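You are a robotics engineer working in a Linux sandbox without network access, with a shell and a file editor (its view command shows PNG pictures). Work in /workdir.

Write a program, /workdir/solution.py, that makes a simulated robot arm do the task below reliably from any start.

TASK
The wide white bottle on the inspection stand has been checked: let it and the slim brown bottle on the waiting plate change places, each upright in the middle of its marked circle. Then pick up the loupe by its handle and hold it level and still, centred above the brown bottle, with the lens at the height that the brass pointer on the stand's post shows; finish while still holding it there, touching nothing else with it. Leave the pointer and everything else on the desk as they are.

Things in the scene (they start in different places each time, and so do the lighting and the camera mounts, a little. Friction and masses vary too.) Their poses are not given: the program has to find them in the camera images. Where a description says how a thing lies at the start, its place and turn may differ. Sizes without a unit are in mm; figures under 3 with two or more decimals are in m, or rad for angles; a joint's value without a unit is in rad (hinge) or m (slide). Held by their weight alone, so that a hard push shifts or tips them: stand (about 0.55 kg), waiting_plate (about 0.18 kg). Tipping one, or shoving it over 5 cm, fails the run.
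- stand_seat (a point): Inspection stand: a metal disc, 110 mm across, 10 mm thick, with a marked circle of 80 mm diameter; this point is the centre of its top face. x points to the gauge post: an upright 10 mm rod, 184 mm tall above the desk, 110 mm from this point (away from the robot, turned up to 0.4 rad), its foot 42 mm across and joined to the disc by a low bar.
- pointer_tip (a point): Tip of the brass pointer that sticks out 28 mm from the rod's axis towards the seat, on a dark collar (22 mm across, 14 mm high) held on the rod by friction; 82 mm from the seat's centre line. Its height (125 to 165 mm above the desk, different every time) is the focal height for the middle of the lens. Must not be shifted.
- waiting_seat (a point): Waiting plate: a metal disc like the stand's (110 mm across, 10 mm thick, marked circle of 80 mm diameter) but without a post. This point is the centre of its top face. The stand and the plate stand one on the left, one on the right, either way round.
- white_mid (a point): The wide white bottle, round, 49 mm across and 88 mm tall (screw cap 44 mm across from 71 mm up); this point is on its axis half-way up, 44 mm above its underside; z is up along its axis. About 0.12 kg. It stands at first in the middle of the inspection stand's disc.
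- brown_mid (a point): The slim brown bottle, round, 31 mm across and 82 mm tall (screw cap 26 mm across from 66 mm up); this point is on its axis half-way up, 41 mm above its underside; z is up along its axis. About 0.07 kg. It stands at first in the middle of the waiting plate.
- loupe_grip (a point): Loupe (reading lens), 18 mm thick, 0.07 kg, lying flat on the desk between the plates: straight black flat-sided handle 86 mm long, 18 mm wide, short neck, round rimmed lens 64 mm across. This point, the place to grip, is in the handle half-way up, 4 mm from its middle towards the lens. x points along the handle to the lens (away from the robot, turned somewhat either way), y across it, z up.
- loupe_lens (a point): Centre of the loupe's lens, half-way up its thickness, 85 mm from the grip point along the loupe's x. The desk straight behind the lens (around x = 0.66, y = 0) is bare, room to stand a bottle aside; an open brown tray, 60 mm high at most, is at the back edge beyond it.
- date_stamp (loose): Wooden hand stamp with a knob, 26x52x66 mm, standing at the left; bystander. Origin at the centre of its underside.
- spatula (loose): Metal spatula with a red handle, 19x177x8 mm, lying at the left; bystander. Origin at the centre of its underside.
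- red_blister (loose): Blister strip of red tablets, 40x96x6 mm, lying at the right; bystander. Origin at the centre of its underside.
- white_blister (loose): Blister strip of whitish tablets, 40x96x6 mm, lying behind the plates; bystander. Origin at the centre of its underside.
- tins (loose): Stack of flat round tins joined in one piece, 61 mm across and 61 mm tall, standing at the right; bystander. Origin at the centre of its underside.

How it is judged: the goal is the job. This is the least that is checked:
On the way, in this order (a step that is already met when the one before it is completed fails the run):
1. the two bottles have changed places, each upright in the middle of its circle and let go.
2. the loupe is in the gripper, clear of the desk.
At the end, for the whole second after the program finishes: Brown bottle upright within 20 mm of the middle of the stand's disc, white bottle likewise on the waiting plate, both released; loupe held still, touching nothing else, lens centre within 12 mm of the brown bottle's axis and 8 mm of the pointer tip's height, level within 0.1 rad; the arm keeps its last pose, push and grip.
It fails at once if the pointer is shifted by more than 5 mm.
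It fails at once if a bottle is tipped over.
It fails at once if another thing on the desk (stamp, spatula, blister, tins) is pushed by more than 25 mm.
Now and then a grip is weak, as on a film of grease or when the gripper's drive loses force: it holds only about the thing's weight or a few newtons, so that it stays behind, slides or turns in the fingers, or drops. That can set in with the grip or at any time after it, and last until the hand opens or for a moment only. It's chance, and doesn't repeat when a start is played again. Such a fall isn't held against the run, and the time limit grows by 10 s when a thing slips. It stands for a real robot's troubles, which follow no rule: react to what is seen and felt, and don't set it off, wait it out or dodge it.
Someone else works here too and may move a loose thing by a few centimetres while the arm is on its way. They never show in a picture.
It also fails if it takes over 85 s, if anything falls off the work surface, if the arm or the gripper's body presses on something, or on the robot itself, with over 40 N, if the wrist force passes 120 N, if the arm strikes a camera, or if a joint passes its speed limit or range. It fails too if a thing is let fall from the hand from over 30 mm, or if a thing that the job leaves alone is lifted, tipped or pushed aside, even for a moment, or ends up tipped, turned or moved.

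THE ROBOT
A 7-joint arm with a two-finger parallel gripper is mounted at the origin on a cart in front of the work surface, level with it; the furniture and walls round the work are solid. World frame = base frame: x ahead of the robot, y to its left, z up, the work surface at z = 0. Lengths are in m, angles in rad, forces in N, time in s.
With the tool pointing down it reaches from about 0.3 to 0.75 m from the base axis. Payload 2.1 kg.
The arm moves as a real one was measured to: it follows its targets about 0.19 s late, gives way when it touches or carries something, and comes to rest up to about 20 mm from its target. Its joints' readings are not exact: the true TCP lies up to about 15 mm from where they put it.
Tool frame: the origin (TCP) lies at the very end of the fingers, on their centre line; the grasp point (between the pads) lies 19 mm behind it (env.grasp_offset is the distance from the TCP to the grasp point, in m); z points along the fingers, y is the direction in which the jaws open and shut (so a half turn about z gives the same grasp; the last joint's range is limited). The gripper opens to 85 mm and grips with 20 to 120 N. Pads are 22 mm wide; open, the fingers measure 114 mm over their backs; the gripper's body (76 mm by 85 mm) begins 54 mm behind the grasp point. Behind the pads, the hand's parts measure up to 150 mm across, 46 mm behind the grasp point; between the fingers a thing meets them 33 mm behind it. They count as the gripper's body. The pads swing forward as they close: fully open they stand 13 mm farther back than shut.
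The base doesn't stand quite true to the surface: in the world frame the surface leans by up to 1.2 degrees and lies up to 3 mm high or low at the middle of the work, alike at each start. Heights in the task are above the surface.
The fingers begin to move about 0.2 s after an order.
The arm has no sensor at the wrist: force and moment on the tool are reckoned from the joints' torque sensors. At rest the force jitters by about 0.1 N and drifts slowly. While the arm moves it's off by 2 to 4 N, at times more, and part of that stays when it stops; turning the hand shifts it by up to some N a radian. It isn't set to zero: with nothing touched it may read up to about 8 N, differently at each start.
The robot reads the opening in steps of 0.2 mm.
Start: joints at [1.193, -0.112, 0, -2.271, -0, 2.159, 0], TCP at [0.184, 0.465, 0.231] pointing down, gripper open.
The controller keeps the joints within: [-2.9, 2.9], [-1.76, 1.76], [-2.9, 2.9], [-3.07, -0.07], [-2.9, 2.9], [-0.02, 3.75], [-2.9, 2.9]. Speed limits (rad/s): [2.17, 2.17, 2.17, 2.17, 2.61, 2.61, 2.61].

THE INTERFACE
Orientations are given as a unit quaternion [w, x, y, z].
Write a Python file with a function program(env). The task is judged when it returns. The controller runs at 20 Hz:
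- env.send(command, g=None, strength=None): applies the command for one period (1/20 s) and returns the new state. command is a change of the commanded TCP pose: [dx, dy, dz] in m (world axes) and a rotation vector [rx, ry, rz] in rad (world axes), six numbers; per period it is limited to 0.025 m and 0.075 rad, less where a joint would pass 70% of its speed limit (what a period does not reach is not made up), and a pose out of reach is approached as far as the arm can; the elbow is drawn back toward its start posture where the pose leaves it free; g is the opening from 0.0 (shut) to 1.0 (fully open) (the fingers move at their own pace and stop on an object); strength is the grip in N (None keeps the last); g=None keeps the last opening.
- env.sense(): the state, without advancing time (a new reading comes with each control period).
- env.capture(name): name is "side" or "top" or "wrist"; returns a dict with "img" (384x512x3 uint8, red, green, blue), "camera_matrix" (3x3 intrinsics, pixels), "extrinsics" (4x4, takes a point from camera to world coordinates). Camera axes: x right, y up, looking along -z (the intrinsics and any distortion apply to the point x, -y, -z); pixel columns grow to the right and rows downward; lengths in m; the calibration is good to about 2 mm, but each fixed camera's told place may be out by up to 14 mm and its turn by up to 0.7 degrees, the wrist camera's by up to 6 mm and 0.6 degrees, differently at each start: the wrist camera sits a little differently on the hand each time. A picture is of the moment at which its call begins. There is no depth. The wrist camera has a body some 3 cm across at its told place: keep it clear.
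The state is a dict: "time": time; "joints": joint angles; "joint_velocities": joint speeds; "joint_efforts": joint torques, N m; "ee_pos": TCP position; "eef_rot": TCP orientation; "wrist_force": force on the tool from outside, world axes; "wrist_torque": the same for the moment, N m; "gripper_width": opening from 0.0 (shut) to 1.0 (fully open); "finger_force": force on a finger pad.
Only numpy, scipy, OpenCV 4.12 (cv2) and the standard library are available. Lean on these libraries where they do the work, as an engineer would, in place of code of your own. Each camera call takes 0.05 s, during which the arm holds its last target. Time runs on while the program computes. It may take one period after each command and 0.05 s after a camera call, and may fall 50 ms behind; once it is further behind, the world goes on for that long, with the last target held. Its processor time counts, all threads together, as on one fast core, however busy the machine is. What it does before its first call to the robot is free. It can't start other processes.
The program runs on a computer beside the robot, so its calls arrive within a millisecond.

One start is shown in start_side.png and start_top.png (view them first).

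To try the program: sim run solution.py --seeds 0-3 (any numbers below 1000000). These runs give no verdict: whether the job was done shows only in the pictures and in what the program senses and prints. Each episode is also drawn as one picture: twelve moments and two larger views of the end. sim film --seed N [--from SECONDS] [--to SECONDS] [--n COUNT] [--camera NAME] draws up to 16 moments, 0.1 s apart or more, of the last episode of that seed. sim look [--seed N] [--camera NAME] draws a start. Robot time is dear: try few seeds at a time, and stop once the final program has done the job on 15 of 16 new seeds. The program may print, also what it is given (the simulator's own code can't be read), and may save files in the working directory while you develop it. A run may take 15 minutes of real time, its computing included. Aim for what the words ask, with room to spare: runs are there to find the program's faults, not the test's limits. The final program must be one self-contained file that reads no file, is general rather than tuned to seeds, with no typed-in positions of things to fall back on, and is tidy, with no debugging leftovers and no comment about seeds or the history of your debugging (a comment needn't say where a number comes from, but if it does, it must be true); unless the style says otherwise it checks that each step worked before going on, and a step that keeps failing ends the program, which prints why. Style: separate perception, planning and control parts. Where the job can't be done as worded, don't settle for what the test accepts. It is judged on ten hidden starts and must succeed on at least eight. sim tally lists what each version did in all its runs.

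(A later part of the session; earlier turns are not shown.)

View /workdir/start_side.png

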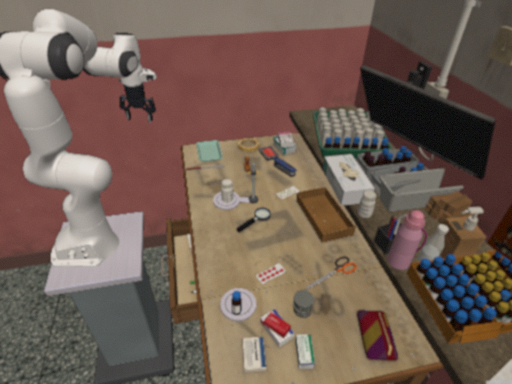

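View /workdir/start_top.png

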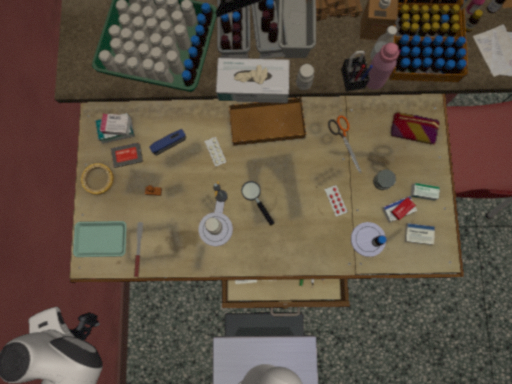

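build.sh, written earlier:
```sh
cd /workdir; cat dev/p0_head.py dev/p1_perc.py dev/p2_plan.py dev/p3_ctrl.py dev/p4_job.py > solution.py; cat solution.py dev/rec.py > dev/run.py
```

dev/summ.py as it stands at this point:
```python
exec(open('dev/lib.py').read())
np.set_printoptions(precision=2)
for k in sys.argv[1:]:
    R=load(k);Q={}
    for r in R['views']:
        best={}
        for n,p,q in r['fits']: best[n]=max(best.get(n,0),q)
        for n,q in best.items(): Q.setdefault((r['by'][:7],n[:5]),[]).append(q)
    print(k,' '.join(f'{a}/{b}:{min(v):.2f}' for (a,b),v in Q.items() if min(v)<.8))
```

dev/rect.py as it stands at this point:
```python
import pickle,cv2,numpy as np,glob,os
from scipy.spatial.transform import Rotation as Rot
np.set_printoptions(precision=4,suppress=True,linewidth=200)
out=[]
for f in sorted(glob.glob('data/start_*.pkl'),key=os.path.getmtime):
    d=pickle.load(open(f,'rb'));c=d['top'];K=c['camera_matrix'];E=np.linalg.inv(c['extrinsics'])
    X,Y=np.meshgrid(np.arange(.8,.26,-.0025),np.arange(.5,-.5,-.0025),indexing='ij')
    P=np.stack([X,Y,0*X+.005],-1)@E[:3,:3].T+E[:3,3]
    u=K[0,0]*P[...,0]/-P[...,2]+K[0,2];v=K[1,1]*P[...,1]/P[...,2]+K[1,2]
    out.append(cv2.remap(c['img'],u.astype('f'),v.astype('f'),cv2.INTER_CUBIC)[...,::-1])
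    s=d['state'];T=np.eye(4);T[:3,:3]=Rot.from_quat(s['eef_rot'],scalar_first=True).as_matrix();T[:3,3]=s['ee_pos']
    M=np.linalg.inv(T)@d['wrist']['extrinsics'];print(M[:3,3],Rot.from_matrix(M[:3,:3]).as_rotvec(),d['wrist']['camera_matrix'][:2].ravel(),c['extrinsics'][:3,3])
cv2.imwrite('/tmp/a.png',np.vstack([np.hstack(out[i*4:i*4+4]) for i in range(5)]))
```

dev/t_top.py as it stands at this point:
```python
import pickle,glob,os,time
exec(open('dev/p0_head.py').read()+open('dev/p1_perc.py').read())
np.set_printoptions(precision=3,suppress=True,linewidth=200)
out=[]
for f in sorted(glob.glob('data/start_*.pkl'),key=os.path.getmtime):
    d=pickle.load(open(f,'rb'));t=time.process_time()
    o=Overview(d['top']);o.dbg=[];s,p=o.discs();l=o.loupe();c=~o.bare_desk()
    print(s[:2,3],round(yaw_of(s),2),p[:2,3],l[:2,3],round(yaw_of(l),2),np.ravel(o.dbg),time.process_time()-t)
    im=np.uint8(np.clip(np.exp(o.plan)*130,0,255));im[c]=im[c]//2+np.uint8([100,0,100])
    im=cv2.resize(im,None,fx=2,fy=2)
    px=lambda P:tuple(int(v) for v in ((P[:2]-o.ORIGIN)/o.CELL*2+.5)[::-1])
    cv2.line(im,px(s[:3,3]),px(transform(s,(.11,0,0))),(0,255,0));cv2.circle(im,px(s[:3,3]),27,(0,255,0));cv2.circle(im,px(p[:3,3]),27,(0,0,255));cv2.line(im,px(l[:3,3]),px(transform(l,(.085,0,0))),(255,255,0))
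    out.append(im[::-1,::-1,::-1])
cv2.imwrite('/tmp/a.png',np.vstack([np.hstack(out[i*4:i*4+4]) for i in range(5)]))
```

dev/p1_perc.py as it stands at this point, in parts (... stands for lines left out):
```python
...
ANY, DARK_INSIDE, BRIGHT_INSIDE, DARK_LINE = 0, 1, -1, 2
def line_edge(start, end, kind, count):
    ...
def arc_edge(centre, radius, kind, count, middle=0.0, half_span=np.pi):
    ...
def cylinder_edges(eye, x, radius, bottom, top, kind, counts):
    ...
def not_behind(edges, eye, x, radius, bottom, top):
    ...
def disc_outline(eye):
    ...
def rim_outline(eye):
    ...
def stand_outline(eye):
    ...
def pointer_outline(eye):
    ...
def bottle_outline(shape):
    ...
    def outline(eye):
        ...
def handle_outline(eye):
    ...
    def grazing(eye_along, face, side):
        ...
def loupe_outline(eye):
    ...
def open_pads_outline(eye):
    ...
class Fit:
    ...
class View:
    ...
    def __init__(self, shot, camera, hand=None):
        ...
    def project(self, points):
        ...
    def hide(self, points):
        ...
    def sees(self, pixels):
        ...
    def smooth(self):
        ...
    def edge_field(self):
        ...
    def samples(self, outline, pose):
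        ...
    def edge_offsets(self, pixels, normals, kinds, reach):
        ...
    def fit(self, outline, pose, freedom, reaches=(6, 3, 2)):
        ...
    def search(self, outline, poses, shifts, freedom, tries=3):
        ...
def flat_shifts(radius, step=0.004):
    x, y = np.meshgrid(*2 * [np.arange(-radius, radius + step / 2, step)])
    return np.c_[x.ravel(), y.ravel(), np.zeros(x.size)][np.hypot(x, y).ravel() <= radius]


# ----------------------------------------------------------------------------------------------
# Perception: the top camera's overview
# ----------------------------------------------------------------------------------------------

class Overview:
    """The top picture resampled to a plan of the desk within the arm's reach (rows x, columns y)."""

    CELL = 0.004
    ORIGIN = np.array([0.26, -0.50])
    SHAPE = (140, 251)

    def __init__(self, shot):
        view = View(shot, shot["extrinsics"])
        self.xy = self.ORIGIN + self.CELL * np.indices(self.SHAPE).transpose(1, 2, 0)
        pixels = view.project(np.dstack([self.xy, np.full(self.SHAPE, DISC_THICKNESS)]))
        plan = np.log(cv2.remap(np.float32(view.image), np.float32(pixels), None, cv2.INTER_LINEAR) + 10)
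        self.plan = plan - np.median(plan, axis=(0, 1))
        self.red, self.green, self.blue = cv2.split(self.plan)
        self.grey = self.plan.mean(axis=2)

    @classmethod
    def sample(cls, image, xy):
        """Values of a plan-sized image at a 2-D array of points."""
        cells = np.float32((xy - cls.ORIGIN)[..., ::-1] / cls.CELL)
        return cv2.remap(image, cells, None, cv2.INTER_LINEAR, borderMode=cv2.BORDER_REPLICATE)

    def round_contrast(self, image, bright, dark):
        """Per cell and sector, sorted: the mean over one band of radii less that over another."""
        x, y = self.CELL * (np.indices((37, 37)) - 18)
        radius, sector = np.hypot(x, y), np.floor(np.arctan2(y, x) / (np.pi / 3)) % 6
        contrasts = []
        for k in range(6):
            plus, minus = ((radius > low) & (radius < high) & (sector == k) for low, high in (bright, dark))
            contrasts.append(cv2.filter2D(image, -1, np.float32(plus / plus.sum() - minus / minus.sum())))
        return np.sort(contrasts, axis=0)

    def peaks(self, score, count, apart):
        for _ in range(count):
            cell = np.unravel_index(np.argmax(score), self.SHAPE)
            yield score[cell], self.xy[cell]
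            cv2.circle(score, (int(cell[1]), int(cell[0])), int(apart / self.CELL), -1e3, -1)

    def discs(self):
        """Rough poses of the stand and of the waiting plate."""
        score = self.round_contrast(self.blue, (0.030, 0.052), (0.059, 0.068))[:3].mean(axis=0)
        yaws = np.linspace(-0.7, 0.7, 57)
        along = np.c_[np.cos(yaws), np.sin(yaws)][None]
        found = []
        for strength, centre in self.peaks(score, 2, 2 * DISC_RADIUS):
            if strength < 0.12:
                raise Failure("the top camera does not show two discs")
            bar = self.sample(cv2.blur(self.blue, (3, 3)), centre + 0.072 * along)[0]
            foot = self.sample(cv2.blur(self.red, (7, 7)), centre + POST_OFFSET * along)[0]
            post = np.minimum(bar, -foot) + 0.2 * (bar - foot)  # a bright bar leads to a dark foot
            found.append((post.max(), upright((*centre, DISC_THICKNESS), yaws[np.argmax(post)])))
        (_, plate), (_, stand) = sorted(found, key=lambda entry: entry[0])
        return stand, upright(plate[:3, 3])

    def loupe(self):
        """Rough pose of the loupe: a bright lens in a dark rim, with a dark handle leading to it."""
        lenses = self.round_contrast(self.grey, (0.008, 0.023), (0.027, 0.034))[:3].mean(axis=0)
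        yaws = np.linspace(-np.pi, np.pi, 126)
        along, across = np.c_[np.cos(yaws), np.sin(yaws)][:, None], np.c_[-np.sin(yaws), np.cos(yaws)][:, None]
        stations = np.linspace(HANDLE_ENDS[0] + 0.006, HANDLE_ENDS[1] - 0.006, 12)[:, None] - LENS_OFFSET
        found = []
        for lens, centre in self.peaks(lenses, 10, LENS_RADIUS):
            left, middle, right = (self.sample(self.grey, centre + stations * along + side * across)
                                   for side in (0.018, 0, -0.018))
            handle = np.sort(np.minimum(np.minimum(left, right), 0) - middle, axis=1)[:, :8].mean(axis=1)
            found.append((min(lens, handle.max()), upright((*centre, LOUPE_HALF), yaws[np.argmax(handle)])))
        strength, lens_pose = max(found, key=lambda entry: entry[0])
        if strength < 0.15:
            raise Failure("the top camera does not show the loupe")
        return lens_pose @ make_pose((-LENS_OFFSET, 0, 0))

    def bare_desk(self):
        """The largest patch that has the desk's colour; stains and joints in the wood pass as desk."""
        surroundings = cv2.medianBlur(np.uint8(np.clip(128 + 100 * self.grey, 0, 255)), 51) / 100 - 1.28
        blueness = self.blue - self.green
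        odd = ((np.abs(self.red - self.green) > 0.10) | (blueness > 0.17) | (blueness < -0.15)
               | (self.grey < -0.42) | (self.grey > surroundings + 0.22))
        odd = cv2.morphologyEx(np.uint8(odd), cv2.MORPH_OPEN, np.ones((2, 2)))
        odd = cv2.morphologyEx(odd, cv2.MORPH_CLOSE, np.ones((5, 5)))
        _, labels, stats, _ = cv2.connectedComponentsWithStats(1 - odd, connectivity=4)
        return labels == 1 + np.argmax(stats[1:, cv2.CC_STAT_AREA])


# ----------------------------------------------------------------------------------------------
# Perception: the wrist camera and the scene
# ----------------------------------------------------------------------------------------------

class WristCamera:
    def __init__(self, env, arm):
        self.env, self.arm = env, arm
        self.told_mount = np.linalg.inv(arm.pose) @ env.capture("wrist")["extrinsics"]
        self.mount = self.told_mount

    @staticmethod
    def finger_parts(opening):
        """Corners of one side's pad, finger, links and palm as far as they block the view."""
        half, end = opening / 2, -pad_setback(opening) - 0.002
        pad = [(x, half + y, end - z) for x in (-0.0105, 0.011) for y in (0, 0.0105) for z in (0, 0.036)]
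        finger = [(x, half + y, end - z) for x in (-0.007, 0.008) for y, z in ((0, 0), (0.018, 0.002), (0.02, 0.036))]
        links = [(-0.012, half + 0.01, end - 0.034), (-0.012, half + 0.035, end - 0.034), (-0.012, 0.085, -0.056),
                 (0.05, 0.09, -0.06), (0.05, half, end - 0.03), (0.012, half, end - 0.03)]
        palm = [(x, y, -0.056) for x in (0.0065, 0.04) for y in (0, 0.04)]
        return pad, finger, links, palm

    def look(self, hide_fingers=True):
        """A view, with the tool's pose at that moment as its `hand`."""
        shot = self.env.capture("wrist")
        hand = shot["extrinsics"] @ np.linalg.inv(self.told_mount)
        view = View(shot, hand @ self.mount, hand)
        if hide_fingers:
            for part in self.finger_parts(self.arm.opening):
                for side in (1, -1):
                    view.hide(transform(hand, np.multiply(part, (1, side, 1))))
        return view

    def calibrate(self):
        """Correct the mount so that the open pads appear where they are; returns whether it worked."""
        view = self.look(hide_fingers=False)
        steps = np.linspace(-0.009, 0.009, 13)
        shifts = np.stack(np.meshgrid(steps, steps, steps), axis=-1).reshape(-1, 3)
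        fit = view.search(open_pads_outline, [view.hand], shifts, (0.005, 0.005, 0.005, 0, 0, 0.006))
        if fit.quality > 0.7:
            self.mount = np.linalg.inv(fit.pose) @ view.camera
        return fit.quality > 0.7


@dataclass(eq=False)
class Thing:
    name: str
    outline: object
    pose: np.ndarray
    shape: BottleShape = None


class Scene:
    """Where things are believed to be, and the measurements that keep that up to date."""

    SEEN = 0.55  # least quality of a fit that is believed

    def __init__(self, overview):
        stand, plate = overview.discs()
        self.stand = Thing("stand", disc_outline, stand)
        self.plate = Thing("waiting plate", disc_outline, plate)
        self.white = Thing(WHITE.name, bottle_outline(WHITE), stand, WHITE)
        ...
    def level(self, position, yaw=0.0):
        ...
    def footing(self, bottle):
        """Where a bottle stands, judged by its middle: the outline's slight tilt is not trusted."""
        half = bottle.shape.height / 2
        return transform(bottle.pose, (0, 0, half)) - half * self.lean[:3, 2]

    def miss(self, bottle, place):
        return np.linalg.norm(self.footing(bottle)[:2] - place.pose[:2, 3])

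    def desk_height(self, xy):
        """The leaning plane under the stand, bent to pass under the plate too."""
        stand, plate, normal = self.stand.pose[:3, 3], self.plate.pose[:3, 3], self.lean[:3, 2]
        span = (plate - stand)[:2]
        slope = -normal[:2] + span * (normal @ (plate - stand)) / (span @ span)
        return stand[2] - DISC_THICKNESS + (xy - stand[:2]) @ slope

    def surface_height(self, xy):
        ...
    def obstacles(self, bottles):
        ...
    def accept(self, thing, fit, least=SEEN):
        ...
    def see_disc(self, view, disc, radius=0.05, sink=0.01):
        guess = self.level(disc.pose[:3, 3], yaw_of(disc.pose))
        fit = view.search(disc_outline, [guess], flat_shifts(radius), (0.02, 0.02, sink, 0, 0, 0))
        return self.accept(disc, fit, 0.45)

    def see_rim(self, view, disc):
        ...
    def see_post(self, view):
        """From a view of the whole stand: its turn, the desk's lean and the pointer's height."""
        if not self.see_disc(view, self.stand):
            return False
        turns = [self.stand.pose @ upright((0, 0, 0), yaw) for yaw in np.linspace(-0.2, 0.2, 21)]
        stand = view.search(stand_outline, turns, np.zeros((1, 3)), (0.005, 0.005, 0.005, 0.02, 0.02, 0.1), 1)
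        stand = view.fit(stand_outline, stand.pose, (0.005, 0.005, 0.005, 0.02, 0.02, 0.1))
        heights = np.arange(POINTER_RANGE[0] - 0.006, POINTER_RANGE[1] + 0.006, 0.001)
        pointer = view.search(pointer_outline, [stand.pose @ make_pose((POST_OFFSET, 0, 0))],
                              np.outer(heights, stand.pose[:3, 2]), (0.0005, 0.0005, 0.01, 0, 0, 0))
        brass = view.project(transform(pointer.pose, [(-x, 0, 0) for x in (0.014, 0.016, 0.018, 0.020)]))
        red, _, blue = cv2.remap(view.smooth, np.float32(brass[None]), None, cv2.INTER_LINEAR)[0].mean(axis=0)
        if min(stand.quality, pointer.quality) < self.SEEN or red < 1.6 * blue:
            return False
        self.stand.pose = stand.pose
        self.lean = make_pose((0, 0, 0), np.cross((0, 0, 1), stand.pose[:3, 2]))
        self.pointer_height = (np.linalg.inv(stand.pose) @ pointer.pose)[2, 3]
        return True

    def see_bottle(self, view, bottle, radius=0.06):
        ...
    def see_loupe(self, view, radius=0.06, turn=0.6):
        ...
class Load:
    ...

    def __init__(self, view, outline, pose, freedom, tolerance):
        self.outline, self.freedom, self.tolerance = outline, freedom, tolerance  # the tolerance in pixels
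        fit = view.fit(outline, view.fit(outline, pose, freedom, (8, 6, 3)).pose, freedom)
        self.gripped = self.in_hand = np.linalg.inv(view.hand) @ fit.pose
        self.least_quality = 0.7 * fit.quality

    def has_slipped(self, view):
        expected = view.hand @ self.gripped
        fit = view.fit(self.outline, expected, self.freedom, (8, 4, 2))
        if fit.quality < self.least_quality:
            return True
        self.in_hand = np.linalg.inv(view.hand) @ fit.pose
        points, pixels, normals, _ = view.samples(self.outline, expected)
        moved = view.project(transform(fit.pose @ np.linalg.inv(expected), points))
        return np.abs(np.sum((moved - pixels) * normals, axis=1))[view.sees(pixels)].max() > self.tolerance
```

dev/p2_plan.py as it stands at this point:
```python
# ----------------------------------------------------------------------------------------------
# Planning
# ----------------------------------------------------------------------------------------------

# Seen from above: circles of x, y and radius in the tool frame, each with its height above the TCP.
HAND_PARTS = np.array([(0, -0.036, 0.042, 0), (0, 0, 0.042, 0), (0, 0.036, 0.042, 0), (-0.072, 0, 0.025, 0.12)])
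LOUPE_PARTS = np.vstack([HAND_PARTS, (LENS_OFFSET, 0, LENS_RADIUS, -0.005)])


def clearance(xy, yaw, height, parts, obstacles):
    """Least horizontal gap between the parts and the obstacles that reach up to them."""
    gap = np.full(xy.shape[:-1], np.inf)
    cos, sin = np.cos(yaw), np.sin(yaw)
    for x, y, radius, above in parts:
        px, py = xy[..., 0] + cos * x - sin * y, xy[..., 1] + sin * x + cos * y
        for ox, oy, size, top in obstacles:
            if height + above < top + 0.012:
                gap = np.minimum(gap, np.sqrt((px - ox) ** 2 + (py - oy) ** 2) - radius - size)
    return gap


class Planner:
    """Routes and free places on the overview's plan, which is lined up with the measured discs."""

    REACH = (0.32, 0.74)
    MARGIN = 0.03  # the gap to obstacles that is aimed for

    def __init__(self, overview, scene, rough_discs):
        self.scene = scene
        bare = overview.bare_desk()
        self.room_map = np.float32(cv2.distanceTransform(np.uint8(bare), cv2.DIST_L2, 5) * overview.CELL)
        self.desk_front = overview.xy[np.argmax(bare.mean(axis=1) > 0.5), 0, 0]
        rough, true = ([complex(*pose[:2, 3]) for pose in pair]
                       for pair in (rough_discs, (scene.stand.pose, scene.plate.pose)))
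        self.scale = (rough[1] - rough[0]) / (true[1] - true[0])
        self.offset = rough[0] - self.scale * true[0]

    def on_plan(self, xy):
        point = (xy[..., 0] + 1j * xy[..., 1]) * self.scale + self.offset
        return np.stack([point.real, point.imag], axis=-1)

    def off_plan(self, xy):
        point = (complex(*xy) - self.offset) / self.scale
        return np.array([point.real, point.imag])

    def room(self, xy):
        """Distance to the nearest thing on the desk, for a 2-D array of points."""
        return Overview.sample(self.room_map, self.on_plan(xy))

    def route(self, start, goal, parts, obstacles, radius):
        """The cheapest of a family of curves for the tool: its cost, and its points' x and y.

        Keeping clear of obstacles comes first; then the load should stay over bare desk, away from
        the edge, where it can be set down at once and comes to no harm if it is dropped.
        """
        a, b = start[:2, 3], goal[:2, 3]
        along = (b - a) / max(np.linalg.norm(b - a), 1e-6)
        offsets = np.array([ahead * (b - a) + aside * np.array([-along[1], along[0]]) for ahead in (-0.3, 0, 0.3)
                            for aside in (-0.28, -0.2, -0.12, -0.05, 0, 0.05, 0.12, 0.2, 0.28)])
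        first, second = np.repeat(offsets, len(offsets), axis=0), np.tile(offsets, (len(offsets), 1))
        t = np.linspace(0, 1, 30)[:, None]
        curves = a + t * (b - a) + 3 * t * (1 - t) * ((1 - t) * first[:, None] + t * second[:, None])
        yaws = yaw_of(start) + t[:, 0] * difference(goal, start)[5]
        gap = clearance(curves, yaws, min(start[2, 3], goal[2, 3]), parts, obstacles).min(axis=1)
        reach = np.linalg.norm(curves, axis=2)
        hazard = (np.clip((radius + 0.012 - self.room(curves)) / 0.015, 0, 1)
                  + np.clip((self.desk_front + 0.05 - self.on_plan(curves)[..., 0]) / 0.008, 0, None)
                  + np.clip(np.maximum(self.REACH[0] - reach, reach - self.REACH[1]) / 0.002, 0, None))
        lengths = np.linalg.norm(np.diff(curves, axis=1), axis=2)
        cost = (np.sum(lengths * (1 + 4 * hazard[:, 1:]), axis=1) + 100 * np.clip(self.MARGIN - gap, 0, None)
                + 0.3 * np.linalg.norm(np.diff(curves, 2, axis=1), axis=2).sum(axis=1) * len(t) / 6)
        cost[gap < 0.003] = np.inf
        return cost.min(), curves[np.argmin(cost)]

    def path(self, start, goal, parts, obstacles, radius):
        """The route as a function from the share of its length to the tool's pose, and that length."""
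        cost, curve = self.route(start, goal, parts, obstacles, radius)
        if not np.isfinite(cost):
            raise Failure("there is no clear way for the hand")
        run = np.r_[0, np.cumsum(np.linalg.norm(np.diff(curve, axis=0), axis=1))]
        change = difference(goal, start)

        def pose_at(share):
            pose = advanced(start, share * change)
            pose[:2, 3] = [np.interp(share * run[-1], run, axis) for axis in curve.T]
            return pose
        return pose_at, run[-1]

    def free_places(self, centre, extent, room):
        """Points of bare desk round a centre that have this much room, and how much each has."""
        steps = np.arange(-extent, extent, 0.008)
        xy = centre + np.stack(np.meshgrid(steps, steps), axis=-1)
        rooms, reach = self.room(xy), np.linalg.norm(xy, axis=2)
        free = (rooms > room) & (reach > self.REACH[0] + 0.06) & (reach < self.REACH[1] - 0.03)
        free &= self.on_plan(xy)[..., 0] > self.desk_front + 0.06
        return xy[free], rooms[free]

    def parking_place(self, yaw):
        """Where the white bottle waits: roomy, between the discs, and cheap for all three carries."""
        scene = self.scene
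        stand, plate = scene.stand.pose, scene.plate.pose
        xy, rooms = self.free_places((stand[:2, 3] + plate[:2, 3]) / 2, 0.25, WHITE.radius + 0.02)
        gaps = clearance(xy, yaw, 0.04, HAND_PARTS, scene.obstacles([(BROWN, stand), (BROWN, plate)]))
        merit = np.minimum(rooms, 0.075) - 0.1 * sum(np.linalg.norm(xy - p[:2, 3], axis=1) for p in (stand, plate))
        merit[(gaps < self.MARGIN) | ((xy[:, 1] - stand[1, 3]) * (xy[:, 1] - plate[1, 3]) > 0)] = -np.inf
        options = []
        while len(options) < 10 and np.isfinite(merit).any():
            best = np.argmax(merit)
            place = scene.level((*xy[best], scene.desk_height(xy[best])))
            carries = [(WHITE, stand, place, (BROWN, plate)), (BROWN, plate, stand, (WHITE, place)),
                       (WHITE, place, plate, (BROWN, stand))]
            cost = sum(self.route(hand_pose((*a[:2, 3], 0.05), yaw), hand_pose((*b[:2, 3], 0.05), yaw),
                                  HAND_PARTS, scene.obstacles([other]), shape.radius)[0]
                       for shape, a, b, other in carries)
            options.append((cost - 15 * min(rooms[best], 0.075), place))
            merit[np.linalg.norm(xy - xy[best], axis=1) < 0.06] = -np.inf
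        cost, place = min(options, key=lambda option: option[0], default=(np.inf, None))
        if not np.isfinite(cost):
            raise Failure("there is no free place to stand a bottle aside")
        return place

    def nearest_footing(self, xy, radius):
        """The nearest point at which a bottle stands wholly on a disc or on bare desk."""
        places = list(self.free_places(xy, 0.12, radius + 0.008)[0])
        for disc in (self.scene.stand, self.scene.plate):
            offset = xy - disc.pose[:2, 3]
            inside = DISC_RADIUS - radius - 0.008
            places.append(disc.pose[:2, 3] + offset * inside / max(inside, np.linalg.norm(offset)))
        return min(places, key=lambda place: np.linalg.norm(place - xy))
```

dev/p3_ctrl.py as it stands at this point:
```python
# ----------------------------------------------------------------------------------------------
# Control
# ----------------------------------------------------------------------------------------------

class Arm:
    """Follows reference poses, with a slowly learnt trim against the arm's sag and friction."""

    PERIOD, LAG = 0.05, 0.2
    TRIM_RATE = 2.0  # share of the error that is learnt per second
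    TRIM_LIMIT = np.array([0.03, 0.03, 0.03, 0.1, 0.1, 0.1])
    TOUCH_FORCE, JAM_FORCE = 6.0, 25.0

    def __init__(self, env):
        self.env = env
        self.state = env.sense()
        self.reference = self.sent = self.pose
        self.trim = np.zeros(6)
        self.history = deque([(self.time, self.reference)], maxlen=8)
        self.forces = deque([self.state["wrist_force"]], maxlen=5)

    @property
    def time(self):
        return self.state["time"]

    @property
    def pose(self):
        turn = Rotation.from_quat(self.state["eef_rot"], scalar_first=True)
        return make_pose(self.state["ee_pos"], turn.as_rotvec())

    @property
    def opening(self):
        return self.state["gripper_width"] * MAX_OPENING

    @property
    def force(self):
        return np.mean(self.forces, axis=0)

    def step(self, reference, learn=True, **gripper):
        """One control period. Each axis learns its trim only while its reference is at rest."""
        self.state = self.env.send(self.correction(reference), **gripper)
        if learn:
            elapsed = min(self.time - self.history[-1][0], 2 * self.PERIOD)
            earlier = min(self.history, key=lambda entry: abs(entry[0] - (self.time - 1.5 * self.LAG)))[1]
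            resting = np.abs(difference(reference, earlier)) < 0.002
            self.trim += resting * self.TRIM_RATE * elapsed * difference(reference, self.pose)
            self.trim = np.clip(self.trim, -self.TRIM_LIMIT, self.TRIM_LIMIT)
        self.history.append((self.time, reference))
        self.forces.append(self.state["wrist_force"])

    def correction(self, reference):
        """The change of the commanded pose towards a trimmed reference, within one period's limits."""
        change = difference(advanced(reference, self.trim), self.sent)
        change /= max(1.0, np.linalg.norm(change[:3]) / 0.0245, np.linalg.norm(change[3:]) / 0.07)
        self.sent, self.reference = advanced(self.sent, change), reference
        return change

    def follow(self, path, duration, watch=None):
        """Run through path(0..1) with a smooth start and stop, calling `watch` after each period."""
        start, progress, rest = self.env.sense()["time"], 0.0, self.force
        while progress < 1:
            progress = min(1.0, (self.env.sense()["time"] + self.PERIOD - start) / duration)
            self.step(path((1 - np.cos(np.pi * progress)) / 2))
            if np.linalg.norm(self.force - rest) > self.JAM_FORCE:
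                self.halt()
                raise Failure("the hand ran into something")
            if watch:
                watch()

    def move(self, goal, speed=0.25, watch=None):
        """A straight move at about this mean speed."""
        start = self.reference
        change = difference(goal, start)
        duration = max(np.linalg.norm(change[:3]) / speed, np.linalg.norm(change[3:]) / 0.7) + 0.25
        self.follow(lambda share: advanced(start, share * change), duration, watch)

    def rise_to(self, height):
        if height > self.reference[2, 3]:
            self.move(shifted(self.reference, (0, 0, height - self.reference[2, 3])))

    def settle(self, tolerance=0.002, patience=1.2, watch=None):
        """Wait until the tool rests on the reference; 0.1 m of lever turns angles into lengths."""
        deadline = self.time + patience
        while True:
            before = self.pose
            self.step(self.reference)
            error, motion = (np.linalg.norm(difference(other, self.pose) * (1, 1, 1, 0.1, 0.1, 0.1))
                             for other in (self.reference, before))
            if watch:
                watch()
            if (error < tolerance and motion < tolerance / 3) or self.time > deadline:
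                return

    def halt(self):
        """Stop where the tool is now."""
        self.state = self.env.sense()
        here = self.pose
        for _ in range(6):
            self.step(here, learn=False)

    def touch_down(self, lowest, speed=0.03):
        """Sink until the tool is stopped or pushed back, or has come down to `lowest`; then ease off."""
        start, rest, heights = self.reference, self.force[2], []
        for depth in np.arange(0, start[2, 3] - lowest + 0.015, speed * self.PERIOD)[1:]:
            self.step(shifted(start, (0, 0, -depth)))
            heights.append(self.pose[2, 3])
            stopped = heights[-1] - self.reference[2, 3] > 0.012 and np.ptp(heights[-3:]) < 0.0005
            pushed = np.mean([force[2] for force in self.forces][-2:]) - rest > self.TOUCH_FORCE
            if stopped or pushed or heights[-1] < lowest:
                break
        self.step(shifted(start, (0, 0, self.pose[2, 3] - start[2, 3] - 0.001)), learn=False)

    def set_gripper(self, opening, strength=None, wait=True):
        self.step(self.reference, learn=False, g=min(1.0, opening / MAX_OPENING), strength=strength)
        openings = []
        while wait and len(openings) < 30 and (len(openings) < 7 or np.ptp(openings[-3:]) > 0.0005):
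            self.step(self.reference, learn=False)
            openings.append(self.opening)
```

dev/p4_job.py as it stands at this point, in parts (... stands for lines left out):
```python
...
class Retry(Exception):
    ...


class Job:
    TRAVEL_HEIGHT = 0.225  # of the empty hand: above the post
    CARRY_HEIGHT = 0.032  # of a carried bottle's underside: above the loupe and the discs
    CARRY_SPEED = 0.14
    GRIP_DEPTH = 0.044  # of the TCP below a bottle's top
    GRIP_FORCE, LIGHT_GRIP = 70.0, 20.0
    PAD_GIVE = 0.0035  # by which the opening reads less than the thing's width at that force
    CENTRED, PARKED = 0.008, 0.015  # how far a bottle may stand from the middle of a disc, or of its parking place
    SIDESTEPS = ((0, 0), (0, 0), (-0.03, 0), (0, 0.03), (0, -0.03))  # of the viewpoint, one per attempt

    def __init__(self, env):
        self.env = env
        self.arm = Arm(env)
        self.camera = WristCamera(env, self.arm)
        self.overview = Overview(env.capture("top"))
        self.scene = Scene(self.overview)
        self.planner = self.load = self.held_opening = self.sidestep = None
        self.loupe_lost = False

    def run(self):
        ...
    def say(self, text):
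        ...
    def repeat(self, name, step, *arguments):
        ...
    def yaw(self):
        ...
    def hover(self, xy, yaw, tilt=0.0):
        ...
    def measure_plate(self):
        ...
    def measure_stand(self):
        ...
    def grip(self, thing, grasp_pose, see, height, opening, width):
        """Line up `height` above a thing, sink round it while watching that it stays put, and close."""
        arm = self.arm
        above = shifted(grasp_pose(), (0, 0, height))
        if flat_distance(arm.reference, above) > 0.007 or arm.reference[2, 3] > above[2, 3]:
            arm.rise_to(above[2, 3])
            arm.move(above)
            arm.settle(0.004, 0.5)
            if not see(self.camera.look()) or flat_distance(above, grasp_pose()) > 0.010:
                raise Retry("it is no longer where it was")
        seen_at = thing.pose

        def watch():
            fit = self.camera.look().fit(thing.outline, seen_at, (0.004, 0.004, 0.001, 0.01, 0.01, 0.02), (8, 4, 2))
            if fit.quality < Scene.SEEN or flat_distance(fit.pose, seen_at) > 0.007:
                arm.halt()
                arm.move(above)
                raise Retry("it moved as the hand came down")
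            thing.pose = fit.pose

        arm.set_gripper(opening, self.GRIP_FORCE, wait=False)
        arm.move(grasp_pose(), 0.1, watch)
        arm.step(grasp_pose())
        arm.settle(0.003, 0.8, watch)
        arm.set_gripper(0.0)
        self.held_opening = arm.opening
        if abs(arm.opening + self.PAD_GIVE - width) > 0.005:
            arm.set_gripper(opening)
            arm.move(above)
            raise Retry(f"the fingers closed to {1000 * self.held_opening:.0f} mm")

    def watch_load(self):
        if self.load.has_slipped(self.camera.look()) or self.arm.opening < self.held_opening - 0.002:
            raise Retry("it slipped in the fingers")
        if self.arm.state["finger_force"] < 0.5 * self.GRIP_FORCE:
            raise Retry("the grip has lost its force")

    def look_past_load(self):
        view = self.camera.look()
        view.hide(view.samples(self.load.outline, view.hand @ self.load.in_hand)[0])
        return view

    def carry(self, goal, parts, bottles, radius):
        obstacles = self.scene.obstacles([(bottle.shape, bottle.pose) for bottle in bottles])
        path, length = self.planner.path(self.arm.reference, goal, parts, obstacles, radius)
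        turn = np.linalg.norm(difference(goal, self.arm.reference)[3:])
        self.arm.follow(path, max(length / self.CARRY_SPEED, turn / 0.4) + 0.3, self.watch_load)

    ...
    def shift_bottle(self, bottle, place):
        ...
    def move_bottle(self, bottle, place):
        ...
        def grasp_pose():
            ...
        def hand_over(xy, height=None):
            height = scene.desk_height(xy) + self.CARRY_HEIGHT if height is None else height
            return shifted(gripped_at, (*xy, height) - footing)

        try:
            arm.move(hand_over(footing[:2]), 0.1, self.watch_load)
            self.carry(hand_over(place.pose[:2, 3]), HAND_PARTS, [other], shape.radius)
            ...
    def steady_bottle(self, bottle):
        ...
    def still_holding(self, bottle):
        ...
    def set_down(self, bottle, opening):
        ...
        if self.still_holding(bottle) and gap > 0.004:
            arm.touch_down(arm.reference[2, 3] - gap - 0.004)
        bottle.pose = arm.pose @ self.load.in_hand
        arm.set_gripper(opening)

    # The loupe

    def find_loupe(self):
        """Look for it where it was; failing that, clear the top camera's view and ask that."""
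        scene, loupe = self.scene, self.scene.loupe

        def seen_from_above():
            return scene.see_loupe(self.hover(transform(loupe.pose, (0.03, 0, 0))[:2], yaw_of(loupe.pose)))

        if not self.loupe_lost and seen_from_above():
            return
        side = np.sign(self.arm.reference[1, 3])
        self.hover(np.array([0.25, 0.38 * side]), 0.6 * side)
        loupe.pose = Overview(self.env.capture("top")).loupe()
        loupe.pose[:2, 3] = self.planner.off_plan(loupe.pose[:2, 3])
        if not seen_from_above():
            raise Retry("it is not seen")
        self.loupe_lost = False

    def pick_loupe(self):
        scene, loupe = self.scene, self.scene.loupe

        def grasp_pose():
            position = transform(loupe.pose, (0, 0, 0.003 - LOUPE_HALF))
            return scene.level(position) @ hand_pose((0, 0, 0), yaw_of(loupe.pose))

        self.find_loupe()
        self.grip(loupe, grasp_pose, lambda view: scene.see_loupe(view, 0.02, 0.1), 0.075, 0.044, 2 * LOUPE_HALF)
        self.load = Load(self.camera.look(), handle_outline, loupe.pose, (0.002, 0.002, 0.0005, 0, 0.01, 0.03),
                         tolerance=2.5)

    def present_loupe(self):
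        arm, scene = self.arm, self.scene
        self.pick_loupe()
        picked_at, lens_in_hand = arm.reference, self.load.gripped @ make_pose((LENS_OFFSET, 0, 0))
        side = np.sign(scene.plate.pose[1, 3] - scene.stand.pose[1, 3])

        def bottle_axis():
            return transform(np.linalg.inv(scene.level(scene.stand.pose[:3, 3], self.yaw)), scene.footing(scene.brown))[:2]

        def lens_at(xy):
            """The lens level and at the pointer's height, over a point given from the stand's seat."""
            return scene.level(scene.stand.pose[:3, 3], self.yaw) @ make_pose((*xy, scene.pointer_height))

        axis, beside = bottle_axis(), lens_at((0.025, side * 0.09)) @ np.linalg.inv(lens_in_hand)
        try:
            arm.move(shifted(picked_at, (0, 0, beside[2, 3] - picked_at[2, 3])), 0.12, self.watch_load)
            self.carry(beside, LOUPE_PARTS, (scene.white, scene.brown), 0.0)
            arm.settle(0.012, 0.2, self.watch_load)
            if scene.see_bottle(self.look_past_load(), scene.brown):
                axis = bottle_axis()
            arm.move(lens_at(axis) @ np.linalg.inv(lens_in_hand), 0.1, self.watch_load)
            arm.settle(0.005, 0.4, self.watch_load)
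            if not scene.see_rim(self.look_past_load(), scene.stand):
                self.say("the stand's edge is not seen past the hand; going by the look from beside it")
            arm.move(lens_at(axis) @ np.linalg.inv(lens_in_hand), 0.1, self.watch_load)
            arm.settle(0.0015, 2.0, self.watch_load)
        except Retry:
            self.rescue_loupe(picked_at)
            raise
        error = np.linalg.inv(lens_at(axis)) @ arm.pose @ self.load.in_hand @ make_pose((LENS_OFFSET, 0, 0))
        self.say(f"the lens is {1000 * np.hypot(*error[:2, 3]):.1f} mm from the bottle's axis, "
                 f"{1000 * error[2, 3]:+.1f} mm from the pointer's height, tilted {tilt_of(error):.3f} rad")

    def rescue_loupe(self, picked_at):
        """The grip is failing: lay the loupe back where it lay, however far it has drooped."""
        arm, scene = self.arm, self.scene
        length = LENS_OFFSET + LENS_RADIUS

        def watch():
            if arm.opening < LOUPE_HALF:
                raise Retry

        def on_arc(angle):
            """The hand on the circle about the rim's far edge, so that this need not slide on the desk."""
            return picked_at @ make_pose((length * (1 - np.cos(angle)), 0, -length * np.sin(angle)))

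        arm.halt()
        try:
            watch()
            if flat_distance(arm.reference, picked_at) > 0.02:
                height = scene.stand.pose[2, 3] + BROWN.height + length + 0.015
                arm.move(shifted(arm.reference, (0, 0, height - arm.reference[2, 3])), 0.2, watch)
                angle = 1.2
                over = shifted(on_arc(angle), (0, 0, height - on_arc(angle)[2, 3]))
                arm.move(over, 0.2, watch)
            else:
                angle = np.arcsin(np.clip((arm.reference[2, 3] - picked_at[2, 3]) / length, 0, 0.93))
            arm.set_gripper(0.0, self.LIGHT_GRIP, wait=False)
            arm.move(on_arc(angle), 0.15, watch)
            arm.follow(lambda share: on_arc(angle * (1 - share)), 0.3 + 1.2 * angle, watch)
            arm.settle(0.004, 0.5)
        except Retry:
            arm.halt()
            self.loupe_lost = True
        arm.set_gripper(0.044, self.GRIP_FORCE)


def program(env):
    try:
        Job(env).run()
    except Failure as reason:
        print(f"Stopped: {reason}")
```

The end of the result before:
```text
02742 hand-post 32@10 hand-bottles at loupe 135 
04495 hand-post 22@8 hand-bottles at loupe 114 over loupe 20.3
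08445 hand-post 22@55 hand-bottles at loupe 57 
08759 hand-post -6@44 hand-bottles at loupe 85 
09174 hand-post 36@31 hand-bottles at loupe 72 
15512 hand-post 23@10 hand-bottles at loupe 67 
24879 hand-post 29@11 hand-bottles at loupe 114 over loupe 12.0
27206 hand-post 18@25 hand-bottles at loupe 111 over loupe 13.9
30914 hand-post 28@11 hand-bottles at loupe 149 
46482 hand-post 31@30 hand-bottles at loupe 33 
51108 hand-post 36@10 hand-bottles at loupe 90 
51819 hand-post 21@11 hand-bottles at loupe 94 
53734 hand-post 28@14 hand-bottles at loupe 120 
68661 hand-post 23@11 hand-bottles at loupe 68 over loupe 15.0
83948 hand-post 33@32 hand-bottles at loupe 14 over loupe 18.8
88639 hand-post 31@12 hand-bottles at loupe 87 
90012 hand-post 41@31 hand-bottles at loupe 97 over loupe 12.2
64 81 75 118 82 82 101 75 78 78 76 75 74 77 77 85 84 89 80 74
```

```bash
cd /workdir; python3 - <<'E'
exec(open('dev/lib.py').read())
def fk(q):
    a=[0,0,0,.0825,-.0825,0,.088];d=[.333,0,.316,0,.384,0,0];al=np.array([0,-1,1,1,-1,1,1])*np.pi/2;T=np.eye(4)
    for i in range(7): T=T@make_pose((a[i],0,0),(al[i],0,0))@make_pose((0,0,d[i]),(0,0,q[i]))
    return T@make_pose((0,0,.107))
R=load('08759');S=R['scene'];s=R['steps'][100][1];print(transform(np.linalg.inv(fk(s['joints'])),s['ee_pos'])*1e3)
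for ref,s,_ in R['steps'][::3]:
    T=make_pose(s['ee_pos'],Rotation.from_quat(s['eef_rot'],scalar_first=True).as_rotvec())
    if 43.6<s['time']<47.5: print(round(s['time'],1),transform(np.linalg.inv(T),transform(S['stand'],[(.11,0,.174),(.082,0,S['h'])])).ravel()*1e3,s['gripper_width']*85,s['wrist_force'])
print('loupe-frame positions of post / plate over the starts')
for f in sorted(glob.glob('data/start_*.pkl'),key=os.path.getmtime):
    d=pickle.load(open(f,'rb'));sc=Scene(Overview(d['top']));Li=np.linalg.inv(sc.loupe.pose);print(transform(Li,transform(sc.stand.pose,(.11,0,0)))[:2]*1e3,transform(Li,sc.stand.pose[:3,3])[:2]*1e3,transform(Li,sc.plate.pose[:3,3])[:2]*1e3)
E
sim film --seed 14 --from 44 --to 47 --n 4 --camera top
```

```text
[  0.   -0.  173.4]
43.6 [-69.8  99.7  29.6 -96.4  94.7  62.4] 85.04379391100703 [0.4 2.8 0.2]
43.8 [-67.2  92.5   4.  -93.8  87.2  36.8] 85.04379391100703 [ 1.9  2.9 -0.4]
43.9 [-59.5  83.6 -37.1 -86.1  78.   -4.4] 85.04379391100703 [ 0.   2.  -0.9]
44.1 [-51.1  77.6 -76.4 -77.6  71.8 -43.7] 85.04379391100703 [2.  2.  0.6]
44.2 [ -46.6   74.9 -100.2  -72.9   69.   -67.4] 85.04379391100703 [ 2.4  1.6 -0.6]
44.4 [ -46.5   74.7 -104.8  -72.9   68.9  -71.9] 85.04379391100703 [ 1.   3.3 -0.4]
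44.5 [ -48.7   74.8 -104.2  -75.3   68.8  -71.5] 85.04379391100703 [ 0.7  1.3 -1.1]
44.7 [ -50.9   73.9 -103.3  -77.8   67.7  -71. ] 85.04379391100703 [1.6 2.2 0.4]
45.0 [ -51.3   73.  -103.1  -78.4   66.8  -71. ] 72.80140515222482 [ 1.7  4.  -0.7]
45.3 [ -47.9   76.8 -114.3  -75.3   70.4  -82.5] 44.07259953161592 [1.5 3.1 1.2]
45.6 [ -44.7   82.3 -147.6  -72.    75.7 -115.7] 44.07259953161592 [3.1 1.  0.8]
45.9 [ -43.9   84.8 -172.7  -71.    78.2 -140.7] 44.07259953161592 [ 2.3  1.9 -0.5]
46.1 [ -45.2   85.5 -174.   -72.4   78.8 -142. ] 44.07259953161592 [3.2 2.  0.1]
46.4 [ -46.8   84.8 -172.6  -74.1   78.1 -140.7] 44.07259953161592 [ 0.8  1.3 -1.8]
46.7 [ -47.3   83.3 -174.3  -74.6   76.6 -142.3] 44.07259953161592 [ 1.8  0.7 -1.7]
46.9 [ -47.9   82.6 -176.1  -75.1   75.8 -144.1] 44.07259953161592 [ 1.2  2.2 -2. ]
47.1 [ -48.3   82.2 -176.9  -75.5   75.4 -145. ] 30.850819672131145 [ 0.7  1.7 -1.6]
47.2 [ -49.1   81.6 -176.2  -76.3   74.7 -144.3] 15.996721311475408 [ 2.6  1.5 -1.3]
47.5 [ -49.1   81.4 -176.7  -76.4   74.5 -144.8] 15.996721311475408 [ 4.1  1.1 -0.2]
loupe-frame positions of post / plate over the starts
[  5.7 195.8] [-100.9  222.9] [ -28.6 -138. ]
[173.6 161. ] [ 86.1 227.7] [ -19.5 -146.2]
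[ -55.2 -138.4] [-145.8  -76. ] [107.8 238.5]
[180.4 -47. ] [ 102.  -124.1] [-74.1 301.1]
[201.3 119.8] [144.5 214. ] [-149.   -99.1]
[  25.2 -117. ] [ -79.8 -149.7] [-210.5  291.8]
[ -13.2 -290. ] [-123.2 -290.1] [-193.2  120.7]
[ 63.3 200. ] [-46.6 202.7] [  23.4 -193.2]
[-44.7 336.4] [-135.4  274.1] [  75.6 -150. ]
[ 100.9 -229.4] [  -7.8 -212.8] [142.5 123.5]
[103.9 137.4] [ 23.6 212.6] [-188.5 -156.7]
[-27.6 123.7] [-135.9  104.3] [  77.3 -215.2]
[  66.8 -322. ] [  -3.4 -237.4] [275.5 153.3]
[  74.5 -230.3] [ -25.6 -184.8] [153.3 196.8]
[-41.  -83.4] [-148.2  -58.5] [ 62.2 286.5]
[200.5 116.8] [109.8 179. ] [  -4.8 -283.1]
[299.7 -81.4] [189.8 -87. ] [102.2 360.6]
[128.7 286.4] [ 18.8 291.8] [   1.4 -114.6]
[ 139.7 -295.8] [  33.1 -268.7] [-43.  154.8]
[ 340.8 -146.1] [ 236.7 -181.5] [-13.1 175.9]
picture: /workdir/pics/part_1_14.png
```

```bash
cd /workdir; python3 - <<'E'
exec(open('dev/ed.py').read())
s=open('dev/p1_perc.py').read()
s=sub(s,"if min(stand.quality, pointer.quality) < self.SEEN or red","if stand.quality < self.SEEN or pointer.quality < self.GLIMPSED or red")
s=sub(s,"return self.accept(disc, fit, 0.45)","return self.accept(disc, fit, self.GLIMPSED)")
s=sub(s,"    SEEN = 0.55  # least quality of a fit that is believed","    SEEN = 0.55  # least quality of a fit that is believed\n    GLIMPSED = 0.45  # the same for things that are usually partly hidden")
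s=sub(s,'''    def has_slipped(self, view):''','''    def droop(self, view):
        """By how much a loupe has turned nose down; it counts as hanging when its handle is not found."""
        gripped = view.hand @ self.gripped
        guesses = [gripped @ make_pose((0, 0, 0), (0, pitch, 0)) for pitch in np.arange(0, 0.85, 0.1)]
        fit = view.search(self.outline, guesses, flat_shifts(0.008, 0.002), (0.005, 0.002, 0.002, 0, 0.05, 0.02))
        return abs(np.arcsin(fit.pose[2, 0] - gripped[2, 0])) if fit.quality > 0.7 else 1.2

    def has_slipped(self, view):''')
open('dev/p1_perc.py','w').write(s)

s=open('dev/p2_plan.py').read()
s=sub(s,"(LENS_OFFSET, 0, LENS_RADIUS, -0.005)])","(LENS_OFFSET, 0, LENS_RADIUS, -0.12)])  # as low as it could droop")
s=sub(s,"    def nearest_footing",'''    def handle_grip(self):
        """Where along the handle to grip: its grip point, or as near as the neighbours leave room for."""
        scene, pose = self.scene, self.scene.loupe.pose
        along = np.array([0, 0.008, -0.008, 0.016, -0.016, 0.024])
        gaps = clearance(pose[:2, 3] + np.outer(along, pose[:2, 0]), yaw_of(pose), pose[2, 3], HAND_PARTS,
                         scene.obstacles([(bottle.shape, bottle.pose) for bottle in (scene.white, scene.brown)]))
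        best = np.argmax(np.minimum(gaps, 0.02) - 0.1 * np.abs(along))
        if gaps[best] < -0.008:  # the half-open hand is this much narrower than its parts say
            raise Failure("there is no room for the hand at the loupe's handle")
        return along[best]

    def nearest_footing''')
open('dev/p2_plan.py','w').write(s)

s=open('dev/p3_ctrl.py').read()
s=sub(s,'''        self.step(shifted(start, (0, 0, self.pose[2, 3] - start[2, 3] - 0.001)), learn=False)
''','''        self.ease_off()

    def ease_off(self):
        """Stop pushing down, so that the tool stays where it is when it lets go."""
        self.step(shifted(self.reference, (0, 0, self.pose[2, 3] - self.reference[2, 3] - 0.001)), learn=False)
''')
s=sub(s,"def follow(self, path, duration, watch=None):","def follow(self, path, duration, watch=None, learn=True):")
s=sub(s,"self.step(path((1 - np.cos(np.pi * progress)) / 2))","self.step(path((1 - np.cos(np.pi * progress)) / 2), learn)")
s=between(s,"    def halt","    def touch_down",'''    def hold(self, reference):
        """Keep one reference for as long as the arm needs to catch up with it."""
        for _ in range(round(1.5 * self.LAG / self.PERIOD)):
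            self.step(reference, learn=False)

    def halt(self):
        """Stop where the tool is now."""
        self.state = self.env.sense()
        self.hold(self.pose)

''')
open('dev/p3_ctrl.py','w').write(s)

s=open('dev/p4_job.py').read()
s=sub(s,"GRIP_FORCE, LIGHT_GRIP = 70.0, 20.0","GRIP_FORCE = 70.0")
s=sub(s,"CENTRED, PARKED = 0.008, 0.015  # how far a bottle may stand from the middle of a disc, or of its parking place","CENTRED, PARKED = 0.009, 0.015  # how far a bottle may stand off a disc's middle, or its parking place\n    LOUPE_OPENING = 0.044")
s=sub(s,"((0, 0), (0, 0), (-0.03, 0), (0, 0.03), (0, -0.03))","((0, 0), (-0.025, 0), (0, 0.025), (0, -0.025), (0.025, 0))")
s=sub(s,"tilt=0.32","tilt=0.44")
s=sub(s,"< 0.5 * self.GRIP_FORCE","< 0.7 * self.GRIP_FORCE")
s=sub(s,"        self.loupe_lost = False\n\n    def run","        self.loupe_lost = self.brown_in_doubt = False\n\n    def run")
s=sub(s,"        arm.set_gripper(opening, self.GRIP_FORCE, wait=False)\n","")
s=sub(s,"        above = shifted(grasp_pose(), (0, 0, height))\n","        above = shifted(grasp_pose(), (0, 0, height))\n        arm.set_gripper(opening, self.GRIP_FORCE, wait=False)\n")
s=sub(s,"def carry(self, goal, parts, bottles, radius):","def carry(self, goal, parts, bottles, radius, watch):")
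s=sub(s,"turn / 0.4) + 0.3, self.watch_load)","turn / 0.4) + 0.3, watch)")
s=sub(s,"[other], shape.radius)","[other], shape.radius, self.watch_load)")
s=between(s,"    def find_loupe","def program",'''    def find_loupe(self):
        """Look for it where it was; failing that, clear the top camera's view and ask that."""
        scene, loupe = self.scene, self.scene.loupe

        def seen_from_above():
            return scene.see_loupe(self.hover(transform(loupe.pose, (0.03, 0, 0))[:2], yaw_of(loupe.pose)))

        at_hand = flat_distance(self.arm.reference, loupe.pose) < 0.03 and self.arm.reference[2, 3] < 0.06
        if not self.loupe_lost and (at_hand and scene.see_loupe(self.camera.look(), 0.02, 0.1) or seen_from_above()):
            return
        side = np.sign(self.arm.reference[1, 3])
        self.hover(np.array([0.25, 0.38 * side]), 0.6 * side)
        loupe.pose = Overview(self.env.capture("top")).loupe()
        loupe.pose[:2, 3] = self.planner.off_plan(loupe.pose[:2, 3])
        if not seen_from_above():
            raise Retry("it is not seen")
        self.loupe_lost = False

    def pick_loupe(self):
        scene, loupe = self.scene, self.scene.loupe
        self.find_loupe()
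        along = self.planner.handle_grip()

        def grasp_pose():
            position = transform(loupe.pose, (along, 0, 0.003 - LOUPE_HALF))
            return scene.level(position) @ hand_pose((0, 0, 0), yaw_of(loupe.pose))

        self.grip(loupe, grasp_pose, lambda view: scene.see_loupe(view, 0.02, 0.1),
                  0.075, self.LOUPE_OPENING, 2 * LOUPE_HALF)
        self.load = Load(self.camera.look(), handle_outline, loupe.pose, (0.002, 0.002, 0.0005, 0, 0.01, 0.03),
                         tolerance=2.5)

    def present_loupe(self):
        arm, scene = self.arm, self.scene
        if self.brown_in_doubt:
            self.shift_bottle(scene.brown, scene.stand)
            self.brown_in_doubt = False
        axis = scene.brown_axis()
        self.pick_loupe()
        picked_at, to_lens = arm.reference, make_pose((LENS_OFFSET, 0, 0))

        def hand_with_lens_over(xy):
            return scene.focal_pose(xy) @ np.linalg.inv(self.load.gripped @ to_lens)

        try:
            # From beside the stand the bottle still shows past the hand.
            beside = hand_with_lens_over((0.025, 0.09 * np.sign(scene.plate.pose[1, 3] - scene.stand.pose[1, 3])))
            arm.move(shifted(picked_at, (0, 0, beside[2, 3] - picked_at[2, 3])), 0.12, self.watch_load)
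            self.carry(beside, LOUPE_PARTS, (scene.white, scene.brown), 0.0, self.watch_load)
            arm.settle(0.012, 0.2, self.watch_load)
            seen = scene.see_bottle(self.look_past_load(), scene.brown)
            if not seen or np.linalg.norm(scene.brown_axis() - axis) > 0.008:
                self.brown_in_doubt = True
                raise Retry("the bottle is not where it was left")
            arm.move(hand_with_lens_over(axis), 0.1, self.watch_load)
            arm.settle(0.005, 0.4, self.watch_load)
            if not scene.see_rim(self.look_past_load(), scene.stand):
                self.say("the stand's edge does not show past the hand; going by the look from beside it")
            arm.move(hand_with_lens_over(axis), 0.1, self.watch_load)
            arm.settle(0.0015, 2.0, self.watch_load)
            error = np.linalg.inv(scene.focal_pose(axis)) @ arm.pose @ self.load.in_hand @ to_lens
            if np.linalg.norm(error[:3, 3]) > 0.006 or tilt_of(error) > 0.06:
                raise Retry("the lens does not come to rest in its place")
        except Retry:
            self.lay_loupe_back(picked_at)
            raise
        self.say(f"done: by the wrist camera the lens is {1000 * np.hypot(*error[:2, 3]):.1f} mm off the bottle's "
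                 f"axis, {1000 * error[2, 3]:+.1f} mm off the pointer's height and tilted {tilt_of(error):.3f} rad")

    def lay_loupe_back(self, picked_at):
        """Return the loupe to where it lay, however far it has drooped, and let go."""
        arm = self.arm
        length = self.load.gripped[0, 3] + LENS_OFFSET + LENS_RADIUS

        def watch():
            if arm.opening < LOUPE_HALF:
                raise Retry("it fell")

        def on_arc(angle):
            """The hand on a circle about the rim's far edge, so that the loupe pivots flat on that edge."""
            return picked_at @ make_pose((length * (1 - np.cos(angle)), 0, -length * np.sin(angle)))

        arm.halt()
        try:
            watch()
            if flat_distance(arm.reference, picked_at) > 0.02:
                sag = length * np.sin(min(self.load.droop(self.camera.look()) + 0.3, np.pi / 2))
                height = max(arm.reference[2, 3], self.scene.stand.pose[2, 3] + WHITE.height + sag + 0.015)
                arm.move(shifted(arm.reference, (0, 0, height - arm.reference[2, 3])), 0.2, watch)
                self.carry(shifted(picked_at, (0, 0, height - picked_at[2, 3])), LOUPE_PARTS, (), 0.0, watch)
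            steepest = np.arcsin(np.clip((arm.reference[2, 3] - picked_at[2, 3]) / length, 0, 1))
            angle = min(self.load.droop(self.camera.look()) + 0.1, steepest)
            arm.move(shifted(on_arc(angle), (0, 0, arm.reference[2, 3] - on_arc(angle)[2, 3])), 0.15, watch)
            arm.move(on_arc(angle), 0.15, watch)
            arm.follow(lambda share: on_arc(angle * (1 - share)), 0.2 + 1.2 * angle, watch, learn=False)
            arm.hold(picked_at)
            arm.ease_off()
        except Retry:
            arm.halt()
            self.loupe_lost = True
            self.brown_in_doubt |= flat_distance(arm.reference, self.scene.stand.pose) < 0.2
        arm.set_gripper(self.LOUPE_OPENING)


''')
open('dev/p4_job.py','w').write(s)
s=open('dev/p1_perc.py').read()
s=sub(s,"    def desk_height(",'''    def seat(self):
        return self.level(self.stand.pose[:3, 3], yaw_of(self.stand.pose))

    def brown_axis(self):
        """Where the brown bottle stands, as x and y from the stand's seat."""
        return transform(np.linalg.inv(self.seat()), self.footing(self.brown))[:2]

    def focal_pose(self, xy):
        """A level lens at the pointer's height, over a point given from the stand's seat."""
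        return self.seat() @ make_pose((*xy, self.pointer_height))

    def desk_height(''')
open('dev/p1_perc.py','w').write(s)
E
cat > dev/inject.py <<'E'


# development only: loosen the fingers for a moment to exercise the recovery paths
import json
_rec_program = program
def program(env):
    class Env:
        def __init__(s): s.t0=None; s.left=None; s.grips=0; s.held=False; s.plan=None
        def sense(s): return env.sense()
        def capture(s,n):
            c=env.capture(n)
            if n=='top' and s.plan is None: s.plan=json.load(open('dev/faults.json'))['%05d'%(int(c['extrinsics'][0,3]*1e7)%100000)]
            return c
        def send(s,c,g=None,strength=None):
            st=env.sense()
            if g==0.0: s.t0=st['time']; s.grips+=1; s.held=True
            elif g is not None: s.held=False
            if s.plan and s.held and abs(st['gripper_width']*85-s.plan[0][0])<4 and st['time']-s.t0>s.plan[0][1]:
                _,_,w,d=s.plan.pop(0); g=w/85; s.left=st['time']+d; print('INJECT',round(st['time'],2),w,d)
            elif s.left and st['time']>s.left: s.left=None; g=0.0 if s.held else g
            return env.send(c,g=g,strength=strength)
    _rec_program(Env())
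E
echo 'cat dev/run.py dev/inject.py > dev/run_inj.py' >> dev/build.sh; sh dev/build.sh
cat > dev/faults.json <<'E'
{"53734":[[45,2.8,49.5,0.1],[16,2.8,18.0,0.15]],"88639":[[27,2.8,34,0.4],[16,1.5,30,0.3]],"08759":[[16,5.0,17.9,0.2]]}
E
sim run dev/run_inj.py --seeds 10-11 | grep -v drawn; sim run dev/run_inj.py --seeds 14 | grep -v drawn
```

```text
seed 10: ran (80.05 s, 0.45 s of it while the program computed)
  peaks (forces smoothed over 0.04 s; joint_speed as a share of its limit): {'wrist_N': 10.85, 'joint_speed': 0.44}
  printed:
      5.3 s  the pointer is 155.5 mm above the desk
     11.7 s  moving the white bottle to the parking place: the grip has lost its force
     14.1 s  moving the white bottle to the parking place: the grip has lost its force
    INJECT 17.57 49.5 0.1
     19.1 s  moving the white bottle to the parking place: the grip has lost its force
     28.2 s  the white bottle stands on the parking place, 4.0 mm from the middle
     41.2 s  the brown bottle stands on the stand, 4.9 mm from the middle
     53.7 s  the white bottle stands on the waiting plate, 2.0 mm from the middle
    INJECT 62.33 18.0 0.15
     67.7 s  holding the loupe over the brown bottle: the grip has lost its force
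     78.3 s  done: by the wrist camera the lens is 0.8 mm off the bottle's axis, -0.1 mm off the pointer's height and tilted 0.005 rad
    rec 53734
seed 11: ran (76.44 s, 0.29 s of it while the program computed)
  peaks (forces smoothed over 0.04 s; joint_speed as a share of its limit): {'wrist_N': 9.88, 'joint_speed': 0.49}
  printed:
      5.3 s  the pointer is 146.6 mm above the desk
     17.6 s  the white bottle stands on the parking place, 5.5 mm from the middle
    INJECT 25.64 34 0.4
     27.6 s  moving the brown bottle to the stand: the grip has lost its force
     37.0 s  the brown bottle stands on the stand, 4.1 mm from the middle
     48.3 s  the white bottle stands on the waiting plate, 4.3 mm from the middle
    INJECT 55.34 30 0.3
     57.0 s  holding the loupe over the brown bottle: the grip has lost its force
     58.9 s  the brown bottle stands on the stand, 4.0 mm from the middle
     74.8 s  done: by the wrist camera the lens is 1.5 mm off the bottle's axis, -1.4 mm off the pointer's height and tilted 0.001 rad
    rec 88639
2 run
seed 14: ran (68.67 s, 0.37 s of it while the program computed)
  peaks (forces smoothed over 0.04 s; joint_speed as a share of its limit): {'wrist_N': 9.25, 'joint_speed': 0.47}
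  printed:
      4.0 s  the pointer is 151.9 mm above the desk
     16.2 s  the white bottle stands on the parking place, 4.2 mm from the middle
     29.4 s  the brown bottle stands on the stand, 4.5 mm from the middle
     40.7 s  the white bottle stands on the waiting plate, 4.4 mm from the middle
    INJECT 51.46 17.9 0.2
     57.5 s  holding the loupe over the brown bottle: the grip has lost its force
     67.0 s  done: by the wrist camera the lens is 1.0 mm off the bottle's axis, -2.5 mm off the pointer's height and tilted 0.007 rad
    rec 08759
1 run
```

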